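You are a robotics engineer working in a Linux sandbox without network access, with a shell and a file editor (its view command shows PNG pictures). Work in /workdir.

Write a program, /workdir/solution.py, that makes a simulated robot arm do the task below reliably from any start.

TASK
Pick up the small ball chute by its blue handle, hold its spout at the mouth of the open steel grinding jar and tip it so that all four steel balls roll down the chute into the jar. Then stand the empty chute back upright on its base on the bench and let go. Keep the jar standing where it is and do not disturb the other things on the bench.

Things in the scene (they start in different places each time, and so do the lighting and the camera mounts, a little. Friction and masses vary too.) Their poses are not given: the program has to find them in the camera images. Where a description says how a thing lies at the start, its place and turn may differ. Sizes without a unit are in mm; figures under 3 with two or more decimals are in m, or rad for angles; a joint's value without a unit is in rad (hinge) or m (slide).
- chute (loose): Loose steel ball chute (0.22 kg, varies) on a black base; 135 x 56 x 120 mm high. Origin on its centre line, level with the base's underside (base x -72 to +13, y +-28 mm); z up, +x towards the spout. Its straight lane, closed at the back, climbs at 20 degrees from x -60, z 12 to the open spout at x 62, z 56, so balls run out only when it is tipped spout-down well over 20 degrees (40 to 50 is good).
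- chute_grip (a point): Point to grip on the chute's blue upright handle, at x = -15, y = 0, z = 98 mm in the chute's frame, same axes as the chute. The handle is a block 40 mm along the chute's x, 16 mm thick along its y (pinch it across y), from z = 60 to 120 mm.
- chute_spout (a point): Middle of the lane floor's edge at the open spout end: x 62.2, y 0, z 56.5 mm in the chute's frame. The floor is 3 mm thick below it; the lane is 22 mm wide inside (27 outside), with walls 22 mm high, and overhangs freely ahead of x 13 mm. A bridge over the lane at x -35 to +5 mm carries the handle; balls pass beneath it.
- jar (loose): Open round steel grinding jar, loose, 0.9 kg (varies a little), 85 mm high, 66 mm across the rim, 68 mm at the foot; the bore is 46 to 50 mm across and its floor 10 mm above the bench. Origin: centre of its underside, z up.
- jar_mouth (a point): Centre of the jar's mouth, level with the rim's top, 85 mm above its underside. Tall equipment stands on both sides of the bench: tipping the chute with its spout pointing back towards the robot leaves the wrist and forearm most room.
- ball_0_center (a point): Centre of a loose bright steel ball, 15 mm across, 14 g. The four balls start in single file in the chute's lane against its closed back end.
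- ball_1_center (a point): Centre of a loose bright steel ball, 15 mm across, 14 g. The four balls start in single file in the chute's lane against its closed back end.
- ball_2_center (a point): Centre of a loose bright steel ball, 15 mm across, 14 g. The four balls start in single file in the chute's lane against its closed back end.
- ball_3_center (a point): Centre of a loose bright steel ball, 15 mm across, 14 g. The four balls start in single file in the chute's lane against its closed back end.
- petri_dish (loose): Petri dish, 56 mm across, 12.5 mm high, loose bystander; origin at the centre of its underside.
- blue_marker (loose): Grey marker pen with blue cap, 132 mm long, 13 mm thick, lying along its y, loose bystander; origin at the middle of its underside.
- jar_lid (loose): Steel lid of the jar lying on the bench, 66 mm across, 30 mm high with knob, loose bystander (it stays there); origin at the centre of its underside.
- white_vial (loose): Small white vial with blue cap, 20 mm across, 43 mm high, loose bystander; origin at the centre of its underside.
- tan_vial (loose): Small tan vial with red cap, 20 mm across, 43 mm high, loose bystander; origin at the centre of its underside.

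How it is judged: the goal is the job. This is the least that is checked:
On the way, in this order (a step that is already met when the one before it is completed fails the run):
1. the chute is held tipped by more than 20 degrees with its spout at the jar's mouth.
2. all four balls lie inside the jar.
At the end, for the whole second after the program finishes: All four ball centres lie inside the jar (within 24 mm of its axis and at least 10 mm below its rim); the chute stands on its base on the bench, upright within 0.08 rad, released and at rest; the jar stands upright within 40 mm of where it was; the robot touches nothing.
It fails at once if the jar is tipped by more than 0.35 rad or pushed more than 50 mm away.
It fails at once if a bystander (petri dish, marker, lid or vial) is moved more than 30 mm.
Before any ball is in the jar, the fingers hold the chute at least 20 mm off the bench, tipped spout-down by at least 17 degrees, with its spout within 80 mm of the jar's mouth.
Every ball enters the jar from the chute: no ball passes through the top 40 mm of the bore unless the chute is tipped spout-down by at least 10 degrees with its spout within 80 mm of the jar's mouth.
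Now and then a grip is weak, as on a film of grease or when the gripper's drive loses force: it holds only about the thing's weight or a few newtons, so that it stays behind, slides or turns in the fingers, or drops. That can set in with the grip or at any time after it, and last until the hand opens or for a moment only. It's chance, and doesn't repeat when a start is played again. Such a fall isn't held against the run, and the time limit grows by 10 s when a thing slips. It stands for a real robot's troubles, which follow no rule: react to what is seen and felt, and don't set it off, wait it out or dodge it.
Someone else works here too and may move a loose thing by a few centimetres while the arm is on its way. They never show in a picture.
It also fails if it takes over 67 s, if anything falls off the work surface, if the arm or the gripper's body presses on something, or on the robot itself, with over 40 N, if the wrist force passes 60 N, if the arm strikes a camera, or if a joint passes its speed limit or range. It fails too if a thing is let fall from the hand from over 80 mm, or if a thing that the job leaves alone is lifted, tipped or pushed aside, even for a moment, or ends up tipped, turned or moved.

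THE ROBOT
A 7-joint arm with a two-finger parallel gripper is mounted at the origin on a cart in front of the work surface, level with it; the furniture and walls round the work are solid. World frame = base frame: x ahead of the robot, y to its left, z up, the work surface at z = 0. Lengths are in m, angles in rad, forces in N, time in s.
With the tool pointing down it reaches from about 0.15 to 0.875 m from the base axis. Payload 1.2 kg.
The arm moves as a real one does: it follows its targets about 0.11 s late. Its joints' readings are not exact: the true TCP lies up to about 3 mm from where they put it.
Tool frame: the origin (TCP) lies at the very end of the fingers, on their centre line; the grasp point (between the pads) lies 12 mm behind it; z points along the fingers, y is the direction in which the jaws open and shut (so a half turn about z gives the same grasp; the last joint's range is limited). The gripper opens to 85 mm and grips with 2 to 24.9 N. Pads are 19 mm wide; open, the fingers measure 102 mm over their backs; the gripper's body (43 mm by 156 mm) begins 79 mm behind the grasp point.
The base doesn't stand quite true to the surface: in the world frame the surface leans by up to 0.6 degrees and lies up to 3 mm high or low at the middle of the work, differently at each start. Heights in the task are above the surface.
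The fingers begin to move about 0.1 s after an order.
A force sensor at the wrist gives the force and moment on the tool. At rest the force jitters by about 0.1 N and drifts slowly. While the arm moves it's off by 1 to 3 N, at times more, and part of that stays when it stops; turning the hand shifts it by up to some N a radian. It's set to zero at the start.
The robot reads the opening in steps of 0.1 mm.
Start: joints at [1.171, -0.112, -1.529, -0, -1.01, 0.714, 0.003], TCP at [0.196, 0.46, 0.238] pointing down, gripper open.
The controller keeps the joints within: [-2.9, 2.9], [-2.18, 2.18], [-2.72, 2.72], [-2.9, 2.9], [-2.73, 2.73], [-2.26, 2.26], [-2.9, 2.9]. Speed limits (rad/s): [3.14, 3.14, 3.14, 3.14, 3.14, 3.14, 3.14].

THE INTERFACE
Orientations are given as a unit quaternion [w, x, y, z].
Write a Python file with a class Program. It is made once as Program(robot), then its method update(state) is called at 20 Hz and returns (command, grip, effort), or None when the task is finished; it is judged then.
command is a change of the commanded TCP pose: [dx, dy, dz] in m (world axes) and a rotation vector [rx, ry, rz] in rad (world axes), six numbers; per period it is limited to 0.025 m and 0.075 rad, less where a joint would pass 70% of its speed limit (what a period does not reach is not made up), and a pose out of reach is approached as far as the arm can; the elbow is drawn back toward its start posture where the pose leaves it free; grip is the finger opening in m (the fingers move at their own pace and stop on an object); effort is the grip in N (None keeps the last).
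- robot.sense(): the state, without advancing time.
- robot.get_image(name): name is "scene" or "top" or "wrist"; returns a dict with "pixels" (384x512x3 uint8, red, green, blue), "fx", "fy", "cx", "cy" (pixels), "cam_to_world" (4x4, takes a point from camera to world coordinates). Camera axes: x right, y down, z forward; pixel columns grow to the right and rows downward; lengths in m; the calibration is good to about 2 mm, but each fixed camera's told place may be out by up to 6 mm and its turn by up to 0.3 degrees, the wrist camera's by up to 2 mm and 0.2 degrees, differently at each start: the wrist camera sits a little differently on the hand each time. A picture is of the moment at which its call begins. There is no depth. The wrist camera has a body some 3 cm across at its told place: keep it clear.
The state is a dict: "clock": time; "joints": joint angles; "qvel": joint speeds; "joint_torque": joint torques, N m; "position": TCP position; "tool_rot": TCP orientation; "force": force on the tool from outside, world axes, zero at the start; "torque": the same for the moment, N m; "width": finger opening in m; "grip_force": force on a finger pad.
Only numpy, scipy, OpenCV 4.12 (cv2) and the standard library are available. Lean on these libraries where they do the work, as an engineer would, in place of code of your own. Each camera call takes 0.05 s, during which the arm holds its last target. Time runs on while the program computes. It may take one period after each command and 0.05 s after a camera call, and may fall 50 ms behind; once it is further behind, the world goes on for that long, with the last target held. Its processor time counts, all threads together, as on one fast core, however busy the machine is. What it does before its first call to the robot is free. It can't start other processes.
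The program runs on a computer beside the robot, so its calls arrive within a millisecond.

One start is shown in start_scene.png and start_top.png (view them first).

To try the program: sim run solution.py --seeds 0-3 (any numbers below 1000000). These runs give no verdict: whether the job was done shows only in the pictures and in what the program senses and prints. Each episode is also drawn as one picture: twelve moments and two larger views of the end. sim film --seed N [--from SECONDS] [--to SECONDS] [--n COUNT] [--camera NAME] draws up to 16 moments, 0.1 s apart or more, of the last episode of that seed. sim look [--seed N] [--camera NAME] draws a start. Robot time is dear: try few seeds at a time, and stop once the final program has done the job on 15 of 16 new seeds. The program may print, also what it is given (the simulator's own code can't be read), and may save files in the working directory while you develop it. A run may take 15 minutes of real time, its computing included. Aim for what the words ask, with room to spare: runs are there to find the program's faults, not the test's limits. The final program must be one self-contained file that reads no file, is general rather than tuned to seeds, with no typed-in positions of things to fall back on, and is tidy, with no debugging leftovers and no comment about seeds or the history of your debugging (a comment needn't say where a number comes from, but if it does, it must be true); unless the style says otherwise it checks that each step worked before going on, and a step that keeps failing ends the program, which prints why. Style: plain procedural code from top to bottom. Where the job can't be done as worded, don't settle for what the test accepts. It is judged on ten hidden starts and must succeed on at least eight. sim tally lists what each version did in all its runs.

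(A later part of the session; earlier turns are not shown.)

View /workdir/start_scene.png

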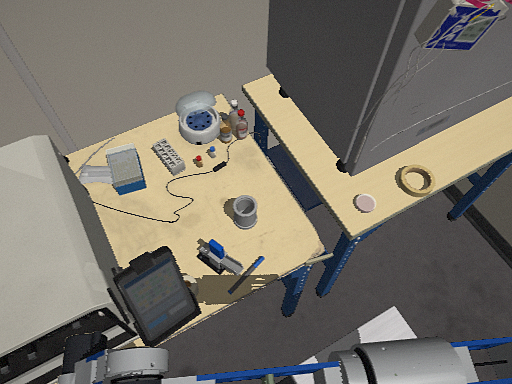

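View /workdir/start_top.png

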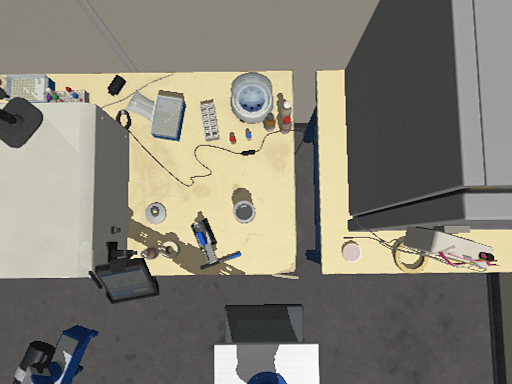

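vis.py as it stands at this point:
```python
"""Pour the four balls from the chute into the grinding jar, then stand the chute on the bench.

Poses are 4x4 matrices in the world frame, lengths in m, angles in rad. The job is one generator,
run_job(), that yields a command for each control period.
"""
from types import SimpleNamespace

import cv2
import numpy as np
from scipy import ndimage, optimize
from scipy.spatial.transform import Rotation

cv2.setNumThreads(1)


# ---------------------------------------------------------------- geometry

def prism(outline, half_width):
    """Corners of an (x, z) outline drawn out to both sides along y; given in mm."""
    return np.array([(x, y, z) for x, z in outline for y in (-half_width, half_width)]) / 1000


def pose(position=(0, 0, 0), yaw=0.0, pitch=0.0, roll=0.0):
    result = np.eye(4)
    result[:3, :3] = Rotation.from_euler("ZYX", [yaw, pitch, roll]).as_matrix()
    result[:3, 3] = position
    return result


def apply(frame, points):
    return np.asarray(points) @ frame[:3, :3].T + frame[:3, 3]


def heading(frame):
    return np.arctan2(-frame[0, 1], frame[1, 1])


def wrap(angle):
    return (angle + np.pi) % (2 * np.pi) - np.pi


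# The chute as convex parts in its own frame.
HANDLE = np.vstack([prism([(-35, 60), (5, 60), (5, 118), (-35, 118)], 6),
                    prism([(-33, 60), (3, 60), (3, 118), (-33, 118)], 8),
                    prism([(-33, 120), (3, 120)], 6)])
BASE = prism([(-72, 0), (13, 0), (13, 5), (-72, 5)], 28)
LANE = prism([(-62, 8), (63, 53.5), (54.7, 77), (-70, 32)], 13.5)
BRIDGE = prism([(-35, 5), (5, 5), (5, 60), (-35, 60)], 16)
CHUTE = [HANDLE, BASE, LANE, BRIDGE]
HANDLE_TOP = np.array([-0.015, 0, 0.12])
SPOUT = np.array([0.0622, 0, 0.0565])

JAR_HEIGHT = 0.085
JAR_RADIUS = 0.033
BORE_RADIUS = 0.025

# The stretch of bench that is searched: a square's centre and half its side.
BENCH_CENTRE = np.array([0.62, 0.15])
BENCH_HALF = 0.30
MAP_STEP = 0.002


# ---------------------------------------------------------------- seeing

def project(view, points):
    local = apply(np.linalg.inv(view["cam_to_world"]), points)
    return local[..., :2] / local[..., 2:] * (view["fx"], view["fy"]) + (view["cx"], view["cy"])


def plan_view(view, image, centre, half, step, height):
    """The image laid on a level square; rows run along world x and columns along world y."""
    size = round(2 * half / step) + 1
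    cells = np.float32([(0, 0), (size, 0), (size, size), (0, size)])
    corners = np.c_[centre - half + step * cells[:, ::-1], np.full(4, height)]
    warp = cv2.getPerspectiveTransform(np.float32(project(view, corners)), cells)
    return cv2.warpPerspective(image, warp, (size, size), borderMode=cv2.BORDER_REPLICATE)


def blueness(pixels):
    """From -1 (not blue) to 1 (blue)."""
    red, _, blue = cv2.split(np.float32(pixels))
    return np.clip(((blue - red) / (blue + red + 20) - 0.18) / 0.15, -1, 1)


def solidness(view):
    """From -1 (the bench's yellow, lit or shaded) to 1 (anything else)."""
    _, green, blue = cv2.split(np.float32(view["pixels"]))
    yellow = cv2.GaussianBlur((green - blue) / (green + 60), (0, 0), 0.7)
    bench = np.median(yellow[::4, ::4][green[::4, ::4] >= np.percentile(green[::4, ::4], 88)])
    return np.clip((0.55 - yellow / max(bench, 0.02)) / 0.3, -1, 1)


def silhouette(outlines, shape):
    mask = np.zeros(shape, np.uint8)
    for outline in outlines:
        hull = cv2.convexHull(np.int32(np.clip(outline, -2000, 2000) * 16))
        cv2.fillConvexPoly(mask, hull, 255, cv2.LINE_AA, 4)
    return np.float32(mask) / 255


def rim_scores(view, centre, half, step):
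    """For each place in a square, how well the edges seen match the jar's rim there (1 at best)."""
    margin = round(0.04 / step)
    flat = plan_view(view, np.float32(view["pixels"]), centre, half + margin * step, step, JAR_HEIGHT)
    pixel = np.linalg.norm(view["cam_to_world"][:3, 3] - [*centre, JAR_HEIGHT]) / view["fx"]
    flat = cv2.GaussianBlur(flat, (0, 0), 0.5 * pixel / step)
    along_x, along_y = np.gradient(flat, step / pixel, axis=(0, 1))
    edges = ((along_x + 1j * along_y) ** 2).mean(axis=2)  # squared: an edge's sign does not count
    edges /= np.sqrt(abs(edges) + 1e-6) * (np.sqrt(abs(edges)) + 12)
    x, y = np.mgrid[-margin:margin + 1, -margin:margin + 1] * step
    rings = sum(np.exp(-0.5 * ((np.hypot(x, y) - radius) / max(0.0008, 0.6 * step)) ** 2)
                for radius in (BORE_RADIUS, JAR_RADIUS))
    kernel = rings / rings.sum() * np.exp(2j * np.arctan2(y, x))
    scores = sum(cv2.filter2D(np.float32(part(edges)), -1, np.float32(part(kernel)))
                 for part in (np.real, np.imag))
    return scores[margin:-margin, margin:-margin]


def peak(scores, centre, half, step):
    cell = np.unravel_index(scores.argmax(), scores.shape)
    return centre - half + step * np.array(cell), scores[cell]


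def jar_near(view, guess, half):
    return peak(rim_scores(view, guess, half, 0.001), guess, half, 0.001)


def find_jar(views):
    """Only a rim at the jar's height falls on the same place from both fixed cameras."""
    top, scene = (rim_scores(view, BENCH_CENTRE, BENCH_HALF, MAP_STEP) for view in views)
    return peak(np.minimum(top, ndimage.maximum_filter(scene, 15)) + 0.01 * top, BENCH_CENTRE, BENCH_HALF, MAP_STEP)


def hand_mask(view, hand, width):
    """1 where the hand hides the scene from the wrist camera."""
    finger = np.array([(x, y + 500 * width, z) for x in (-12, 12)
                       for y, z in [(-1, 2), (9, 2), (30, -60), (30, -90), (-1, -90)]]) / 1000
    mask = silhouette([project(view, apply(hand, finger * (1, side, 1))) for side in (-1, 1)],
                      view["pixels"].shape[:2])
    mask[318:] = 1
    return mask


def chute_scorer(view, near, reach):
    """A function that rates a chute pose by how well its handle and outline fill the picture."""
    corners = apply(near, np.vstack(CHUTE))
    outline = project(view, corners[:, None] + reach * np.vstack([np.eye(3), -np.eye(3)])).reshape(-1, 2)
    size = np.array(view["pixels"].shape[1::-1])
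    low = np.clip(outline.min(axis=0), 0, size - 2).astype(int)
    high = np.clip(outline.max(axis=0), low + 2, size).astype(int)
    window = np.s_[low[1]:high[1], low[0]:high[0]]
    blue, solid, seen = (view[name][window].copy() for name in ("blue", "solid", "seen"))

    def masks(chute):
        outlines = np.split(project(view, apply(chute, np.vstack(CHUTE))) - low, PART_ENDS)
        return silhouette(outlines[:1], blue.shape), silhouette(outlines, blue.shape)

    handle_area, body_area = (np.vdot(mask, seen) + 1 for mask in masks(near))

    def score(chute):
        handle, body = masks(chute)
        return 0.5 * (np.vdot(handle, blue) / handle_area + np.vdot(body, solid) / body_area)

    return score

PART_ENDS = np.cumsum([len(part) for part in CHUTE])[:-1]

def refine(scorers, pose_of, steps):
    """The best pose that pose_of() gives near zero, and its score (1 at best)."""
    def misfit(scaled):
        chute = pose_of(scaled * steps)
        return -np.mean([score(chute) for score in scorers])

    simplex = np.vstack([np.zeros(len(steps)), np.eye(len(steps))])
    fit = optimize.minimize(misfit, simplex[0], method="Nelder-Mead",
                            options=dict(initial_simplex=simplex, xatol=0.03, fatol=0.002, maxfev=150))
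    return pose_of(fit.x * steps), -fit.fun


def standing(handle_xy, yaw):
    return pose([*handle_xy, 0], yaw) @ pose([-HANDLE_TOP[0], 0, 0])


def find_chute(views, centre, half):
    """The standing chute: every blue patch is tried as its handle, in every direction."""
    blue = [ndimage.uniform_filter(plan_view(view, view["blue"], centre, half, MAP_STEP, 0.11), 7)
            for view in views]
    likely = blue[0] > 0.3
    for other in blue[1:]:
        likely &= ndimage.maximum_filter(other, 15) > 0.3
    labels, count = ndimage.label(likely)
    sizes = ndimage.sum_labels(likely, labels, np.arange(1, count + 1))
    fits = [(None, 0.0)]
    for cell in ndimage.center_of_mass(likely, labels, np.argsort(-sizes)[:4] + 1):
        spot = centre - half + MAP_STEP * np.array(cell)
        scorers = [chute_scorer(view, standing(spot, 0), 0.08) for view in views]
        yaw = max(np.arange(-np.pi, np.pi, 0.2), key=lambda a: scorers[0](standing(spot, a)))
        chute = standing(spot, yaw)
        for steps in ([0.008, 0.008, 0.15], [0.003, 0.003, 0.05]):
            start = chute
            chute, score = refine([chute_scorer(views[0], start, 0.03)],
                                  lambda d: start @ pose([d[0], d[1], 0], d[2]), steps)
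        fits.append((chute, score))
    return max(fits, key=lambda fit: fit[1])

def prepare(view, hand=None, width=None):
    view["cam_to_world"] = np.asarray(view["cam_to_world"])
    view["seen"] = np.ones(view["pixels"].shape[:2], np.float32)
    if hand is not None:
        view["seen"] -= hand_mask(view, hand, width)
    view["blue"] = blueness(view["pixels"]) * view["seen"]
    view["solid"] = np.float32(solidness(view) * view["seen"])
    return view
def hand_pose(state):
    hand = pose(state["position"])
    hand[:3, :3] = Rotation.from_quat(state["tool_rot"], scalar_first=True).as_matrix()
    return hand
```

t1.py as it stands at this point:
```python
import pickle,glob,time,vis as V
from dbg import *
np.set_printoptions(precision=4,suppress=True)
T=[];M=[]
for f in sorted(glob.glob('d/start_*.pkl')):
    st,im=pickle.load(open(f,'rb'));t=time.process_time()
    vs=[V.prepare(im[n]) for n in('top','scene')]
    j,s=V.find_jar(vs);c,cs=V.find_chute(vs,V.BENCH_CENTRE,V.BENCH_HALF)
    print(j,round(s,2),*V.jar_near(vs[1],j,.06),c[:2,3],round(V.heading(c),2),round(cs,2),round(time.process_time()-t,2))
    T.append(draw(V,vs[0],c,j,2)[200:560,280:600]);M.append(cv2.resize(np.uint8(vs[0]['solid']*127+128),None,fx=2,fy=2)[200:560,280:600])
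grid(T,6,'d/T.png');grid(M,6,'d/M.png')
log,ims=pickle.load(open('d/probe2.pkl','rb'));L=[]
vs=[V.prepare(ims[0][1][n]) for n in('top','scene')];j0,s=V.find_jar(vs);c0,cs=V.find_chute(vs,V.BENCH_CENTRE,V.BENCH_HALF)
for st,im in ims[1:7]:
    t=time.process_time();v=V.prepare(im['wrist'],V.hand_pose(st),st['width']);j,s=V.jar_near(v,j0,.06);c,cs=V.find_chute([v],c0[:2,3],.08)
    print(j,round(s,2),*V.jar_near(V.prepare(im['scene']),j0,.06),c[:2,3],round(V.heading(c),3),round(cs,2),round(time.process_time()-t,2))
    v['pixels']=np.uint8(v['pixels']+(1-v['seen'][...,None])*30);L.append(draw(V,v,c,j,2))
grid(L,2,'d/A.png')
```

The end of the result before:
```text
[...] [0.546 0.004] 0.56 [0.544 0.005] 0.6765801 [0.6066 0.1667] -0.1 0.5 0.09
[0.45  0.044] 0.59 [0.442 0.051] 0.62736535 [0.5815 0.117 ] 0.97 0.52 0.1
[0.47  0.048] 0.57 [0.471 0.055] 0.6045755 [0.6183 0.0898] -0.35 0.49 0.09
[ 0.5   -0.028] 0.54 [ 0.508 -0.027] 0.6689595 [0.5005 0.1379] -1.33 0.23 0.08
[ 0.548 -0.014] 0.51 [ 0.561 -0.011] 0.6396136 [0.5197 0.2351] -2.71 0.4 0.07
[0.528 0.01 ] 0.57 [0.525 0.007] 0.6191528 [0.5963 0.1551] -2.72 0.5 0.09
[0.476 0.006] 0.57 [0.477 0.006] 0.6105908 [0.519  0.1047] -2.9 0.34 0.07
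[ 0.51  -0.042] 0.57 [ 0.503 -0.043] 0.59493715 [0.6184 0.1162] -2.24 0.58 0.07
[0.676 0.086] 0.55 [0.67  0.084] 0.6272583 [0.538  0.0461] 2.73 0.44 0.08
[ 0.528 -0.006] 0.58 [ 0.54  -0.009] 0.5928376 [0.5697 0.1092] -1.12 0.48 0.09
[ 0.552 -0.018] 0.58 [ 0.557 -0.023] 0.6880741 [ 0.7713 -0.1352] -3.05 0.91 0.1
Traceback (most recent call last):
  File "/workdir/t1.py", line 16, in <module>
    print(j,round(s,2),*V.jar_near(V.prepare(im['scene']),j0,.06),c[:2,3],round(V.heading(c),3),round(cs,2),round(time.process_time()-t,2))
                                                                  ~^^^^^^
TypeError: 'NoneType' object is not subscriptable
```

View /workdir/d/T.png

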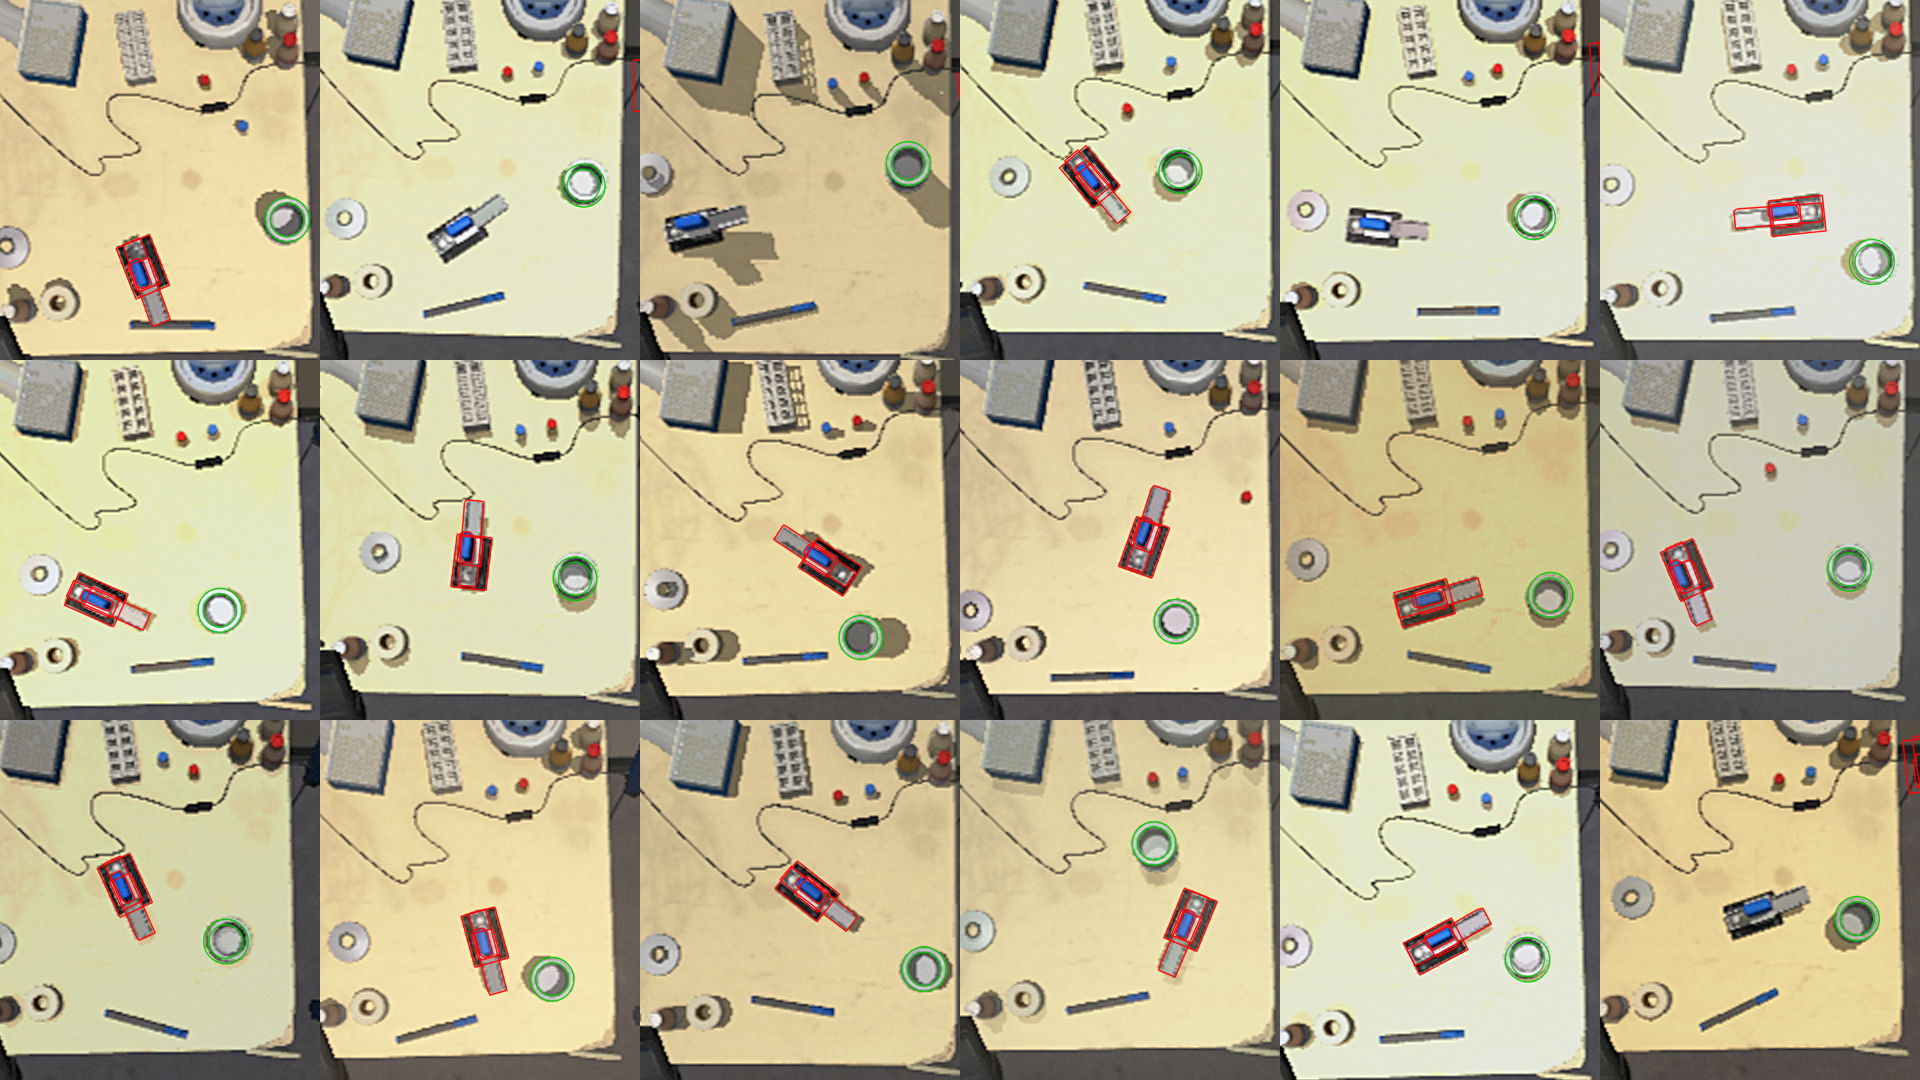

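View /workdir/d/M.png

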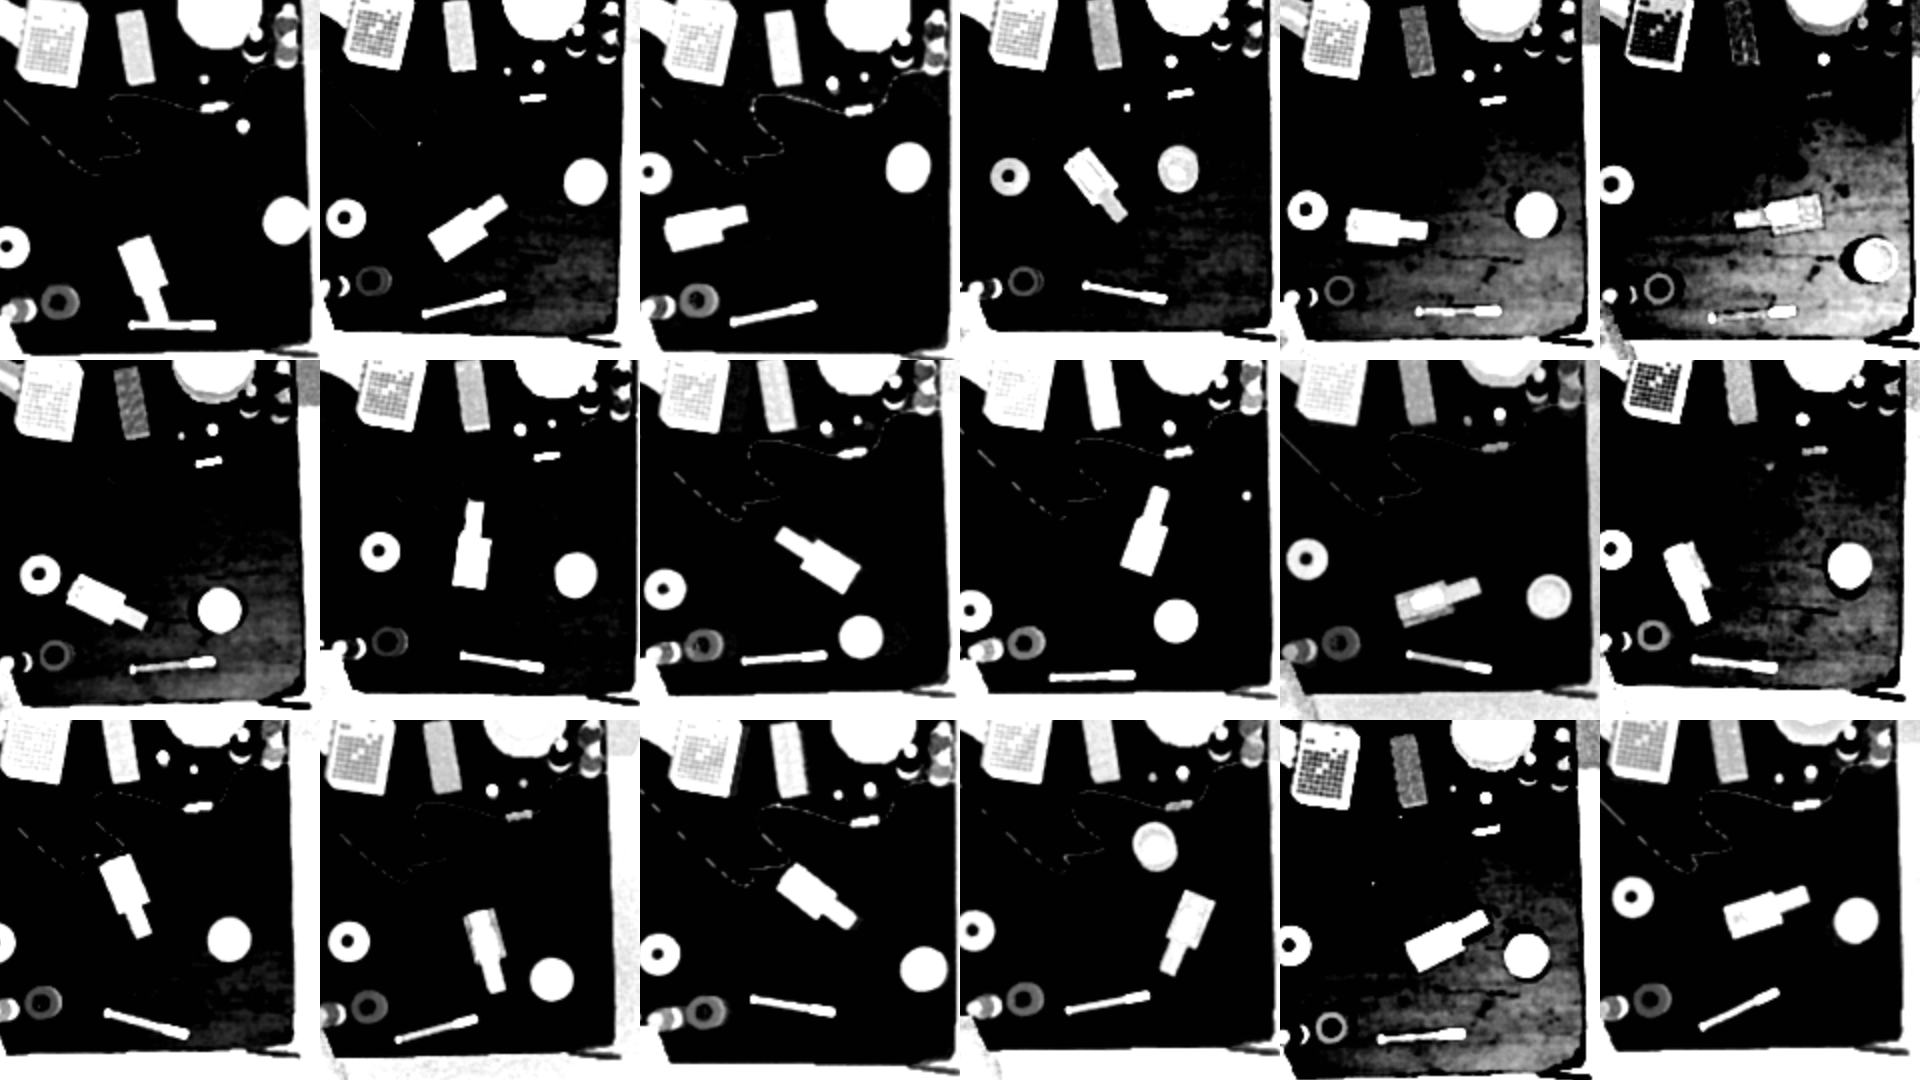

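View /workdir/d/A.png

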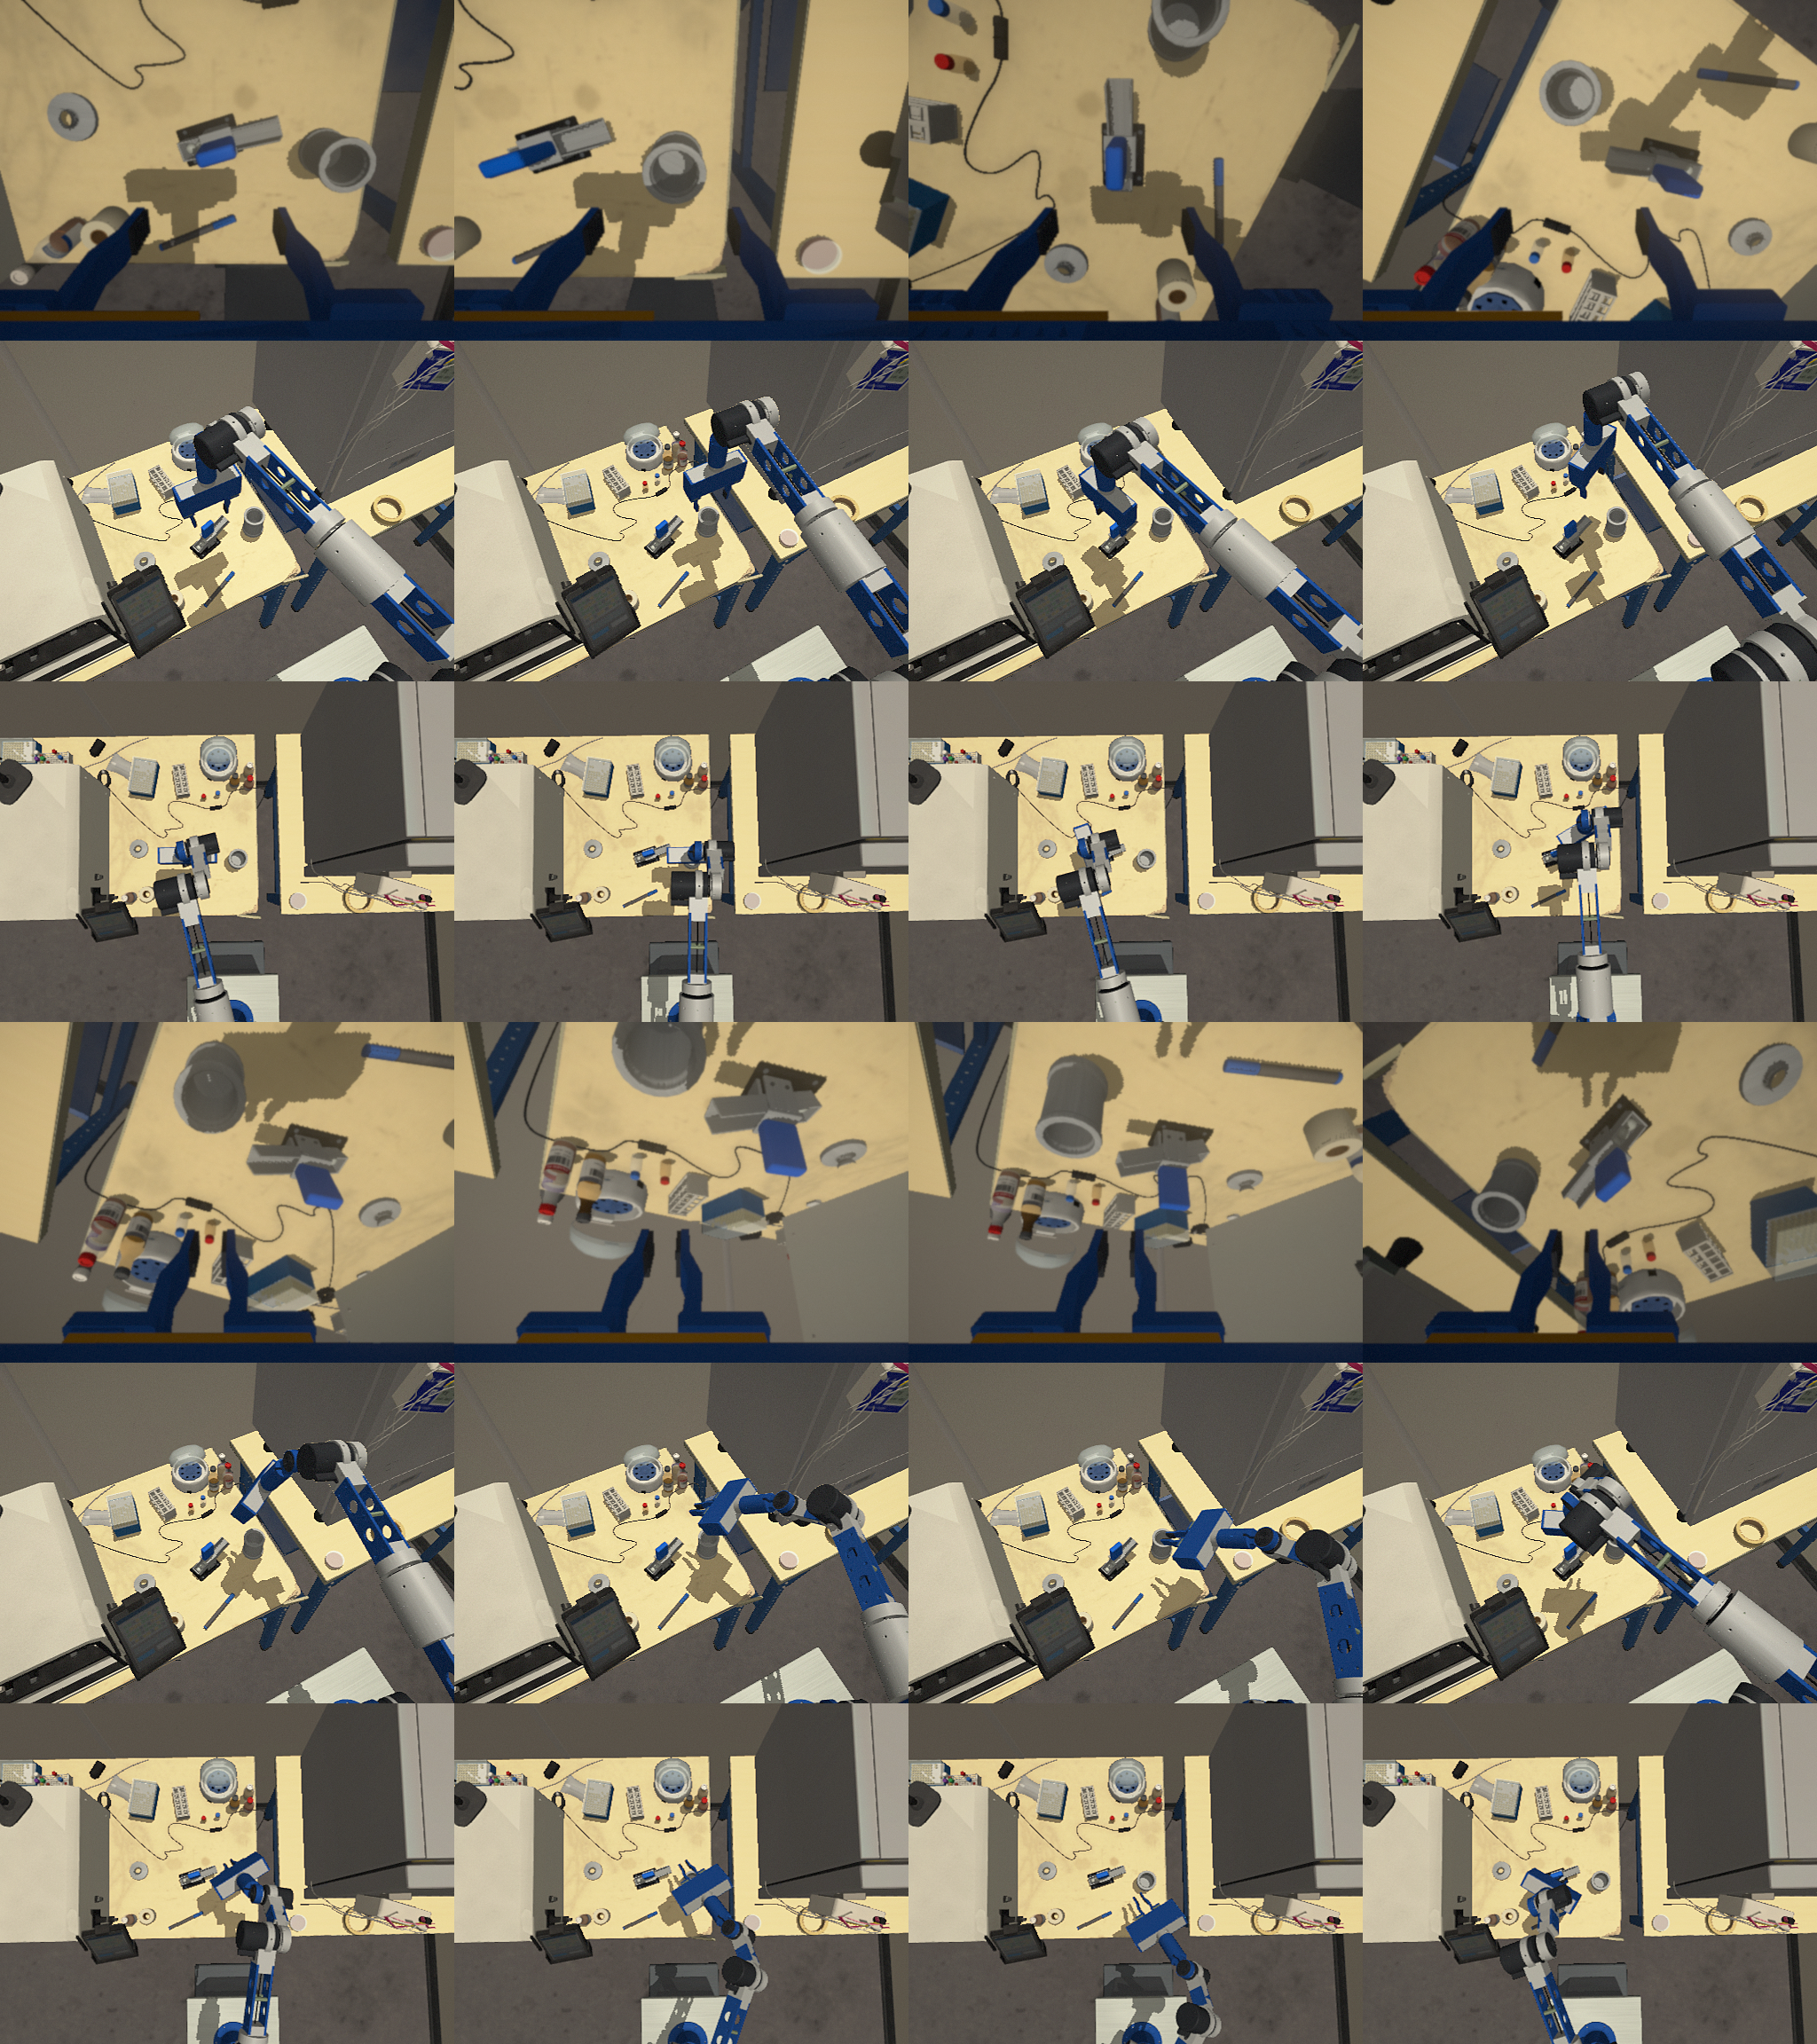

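```bash
cd /workdir; python3 - <<'E'
import re
s=open('vis.py').read()
a=s.index('def solidness');b=s.index('def silhouette')
s=s[:a]+'''def solidness(pixels):
    """From -1 (the yellow bench, lit, shaded or overexposed) to 1 (anything else)."""
    sample = pixels[::6, ::6].reshape(-1, 3)
    bench = np.median(sample[sample[:, 1] >= np.percentile(sample[:, 1], 85)], axis=0)
    smooth = cv2.GaussianBlur(np.float32(pixels), (3, 3), 0.6)
    _, green, blue = cv2.split(smooth)
    yellow = (green - blue) / (green + 60) / float(max((bench[1] - bench[2]) / (bench[1] + 60), 0.2))
    unlike = np.maximum.reduce(cv2.split(cv2.absdiff(smooth, (*bench, 0))))
    return np.clip(np.minimum((0.52 - yellow) / 0.25, (unlike - 25) / 12), -1, 1)


'''+s[b:]
s=s.replace('solidness(view) *','solidness(view["pixels"]) *')
s=s.replace("    return np.float32(mask) / 255","    return np.float32(cv2.erode(mask, CROSS)) / 255  # the smoothed border is drawn outside the hull")
s=s.replace("MAP_STEP = 0.002\n","MAP_STEP = 0.002\nCROSS = cv2.getStructuringElement(cv2.MORPH_CROSS, (3, 3))\n")
a=s.index('def find_chute');b=s.index('def prepare')
s=s[:a]+'''def find_chute(view, centre, half):
    """The standing chute: each blue patch of a fitting size is tried as its handle, turned every way."""
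    blue = plan_view(view, view["blue"], centre, half, MAP_STEP, 0.11)
    _, _, stats, middles = cv2.connectedComponentsWithStats(np.uint8(blue > 0))
    areas = stats[:, cv2.CC_STAT_AREA] * MAP_STEP ** 2
    fits = [(None, 0.0)]
    for middle in middles[(areas > 4e-4) & (areas < 2.5e-3)]:
        spot = centre - half + MAP_STEP * middle[::-1]
        score = chute_scorer(view, standing(spot, 0), 0.08)
        chute = max((standing(spot, yaw) for yaw in np.arange(-np.pi, np.pi, 0.2)), key=score)
        fits.append(fit_standing(view, fit_standing(view, chute)[0]))
    return max(fits, key=lambda fit: fit[1])


def fit_standing(view, guess):
    return refine([chute_scorer(view, guess, 0.03)], lambda d: guess @ pose([d[0], d[1], 0], d[2]), [0.005, 0.005, 0.1])


'''+s[b:]
s=s.replace('''        return 0.5 * (np.vdot(handle, blue) / handle_area + np.vdot(body, solid) / body_area)''','''        return 0.5 * (contrast(handle, blue) + contrast(body, solid))''')
s=s.replace('''    handle_area, body_area = (np.vdot(mask, seen) + 1 for mask in masks(near))
''','''    band = 2 * round(0.008 * view["fx"] / np.linalg.norm(view["cam_to_world"][:3, 3] - near[:3, 3])) + 1

    def contrast(mask, evidence):
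        """1 if the evidence is all for just within the mask's border and all against just beyond."""
        border = mask - cv2.blur(mask, (band, band))
        return np.vdot(border, evidence) / (np.vdot(abs(border), seen) + 1)
''')
open('vis.py','w').write(s)
t=open('t1.py').read().replace('find_chute(vs,','find_chute(vs[0],').replace('find_chute([v]','find_chute(v')
t+='''
for a in(0,.3,.8):
    print((V.silhouette([V.apply(V.pose([50.3,50.1,0],a),[(-10,-10,0),(10,10,0),(-10,10,0),(10,-10,0)])[:,:2]],(100,100)).sum()-400)/80, V.ndimage.center_of_mass(V.silhouette([V.apply(V.pose([50.3,50.1,0],a),[(-10,-10,0),(10,10,0),(-10,10,0),(10,-10,0)])[:,:2]],(100,100))))
'''
open('t1.py','w').write(t)
E
OMP_NUM_THREADS=1 python3 t1.py
```

View /workdir/d/M.png

View /workdir/d/A.png

```text
[ 0.552 -0.052] 0.61 [ 0.554 -0.053] 0.6351995 [0.4636 0.1617] -2.78 0.86 0.13
[ 0.594 -0.03 ] 0.62 [ 0.605 -0.04 ] 0.6795546 [0.5349 0.1428] -0.96 0.81 0.13
[ 0.638 -0.028] 0.57 [ 0.639 -0.028] 0.59967816 [0.5488 0.2767] -1.34 0.83 0.13
[0.604 0.042] 0.58 [0.616 0.054] 0.61980855 [0.5823 0.1704] -2.48 0.85 0.17
[ 0.544 -0.012] 0.6 [ 0.555 -0.016] 0.6224938 [0.5364 0.2132] -1.71 0.82 0.12
[ 0.476 -0.028] 0.5 [ 0.475 -0.036] 0.6528195 [0.549  0.1182] 1.74 0.7 0.11
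[0.5   0.034] 0.56 [0.508 0.035] 0.5768653 [0.513  0.2045] -2.04 0.85 0.14
[0.546 0.004] 0.56 [0.544 0.005] 0.6765801 [0.6067 0.166 ] -0.12 0.84 0.14
[0.45  0.044] 0.59 [0.442 0.051] 0.62736535 [0.5813 0.1167] 0.99 0.89 0.12
[0.47  0.048] 0.57 [0.471 0.055] 0.6045755 [0.6187 0.0895] -0.36 0.86 0.18
[ 0.5   -0.028] 0.54 [ 0.508 -0.027] 0.6689595 [0.5009 0.1387] -1.3 0.72 0.11
[ 0.548 -0.014] 0.51 [ 0.561 -0.011] 0.6396136 [0.5189 0.2349] -2.7 0.64 0.11
[0.528 0.01 ] 0.57 [0.525 0.007] 0.6191528 [0.5972 0.1564] -2.75 0.9 0.13
[0.476 0.006] 0.57 [0.477 0.006] 0.6105908 [0.5197 0.1046] -2.91 0.76 0.14
[ 0.51  -0.042] 0.57 [ 0.503 -0.043] 0.59493715 [0.6185 0.1164] -2.22 0.84 0.13
[0.676 0.086] 0.55 [0.67  0.084] 0.6272583 [0.5379 0.0466] 2.73 0.89 0.11
[ 0.528 -0.006] 0.58 [ 0.54  -0.009] 0.5928376 [0.5704 0.11  ] -1.14 0.86 0.14
[ 0.552 -0.018] 0.58 [ 0.557 -0.023] 0.6880741 [0.5746 0.1147] -1.27 0.91 0.15
[ 0.553 -0.021] 0.49 [ 0.557 -0.023] 0.6838337 [0.5767 0.1117] -1.275 0.67 0.06
[ 0.554 -0.021] 0.38 [ 0.557 -0.023] 0.50888455 [0.5691 0.1405] 1.866 0.58 0.08
[ 0.557 -0.022] 0.26 [ 0.558 -0.023] 0.6857772 [0.58   0.1115] -1.283 0.77 0.08
[ 0.558 -0.025] 0.47 [ 0.557 -0.023] 0.6851274 [0.5807 0.1082] -1.291 0.53 0.07
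[ 0.557 -0.025] 0.29 [ 0.557 -0.023] 0.48270637 [0.5817 0.11  ] -1.292 0.64 0.09
Traceback (most recent call last):
  File "/workdir/t1.py", line 16, in <module>
    print(j,round(s,2),*V.jar_near(V.prepare(im['scene']),j0,.06),c[:2,3],round(V.heading(c),3),round(cs,2),round(time.process_time()-t,2))
                                                                  ~^^^^^^
TypeError: 'NoneType' object is not subscriptable
```

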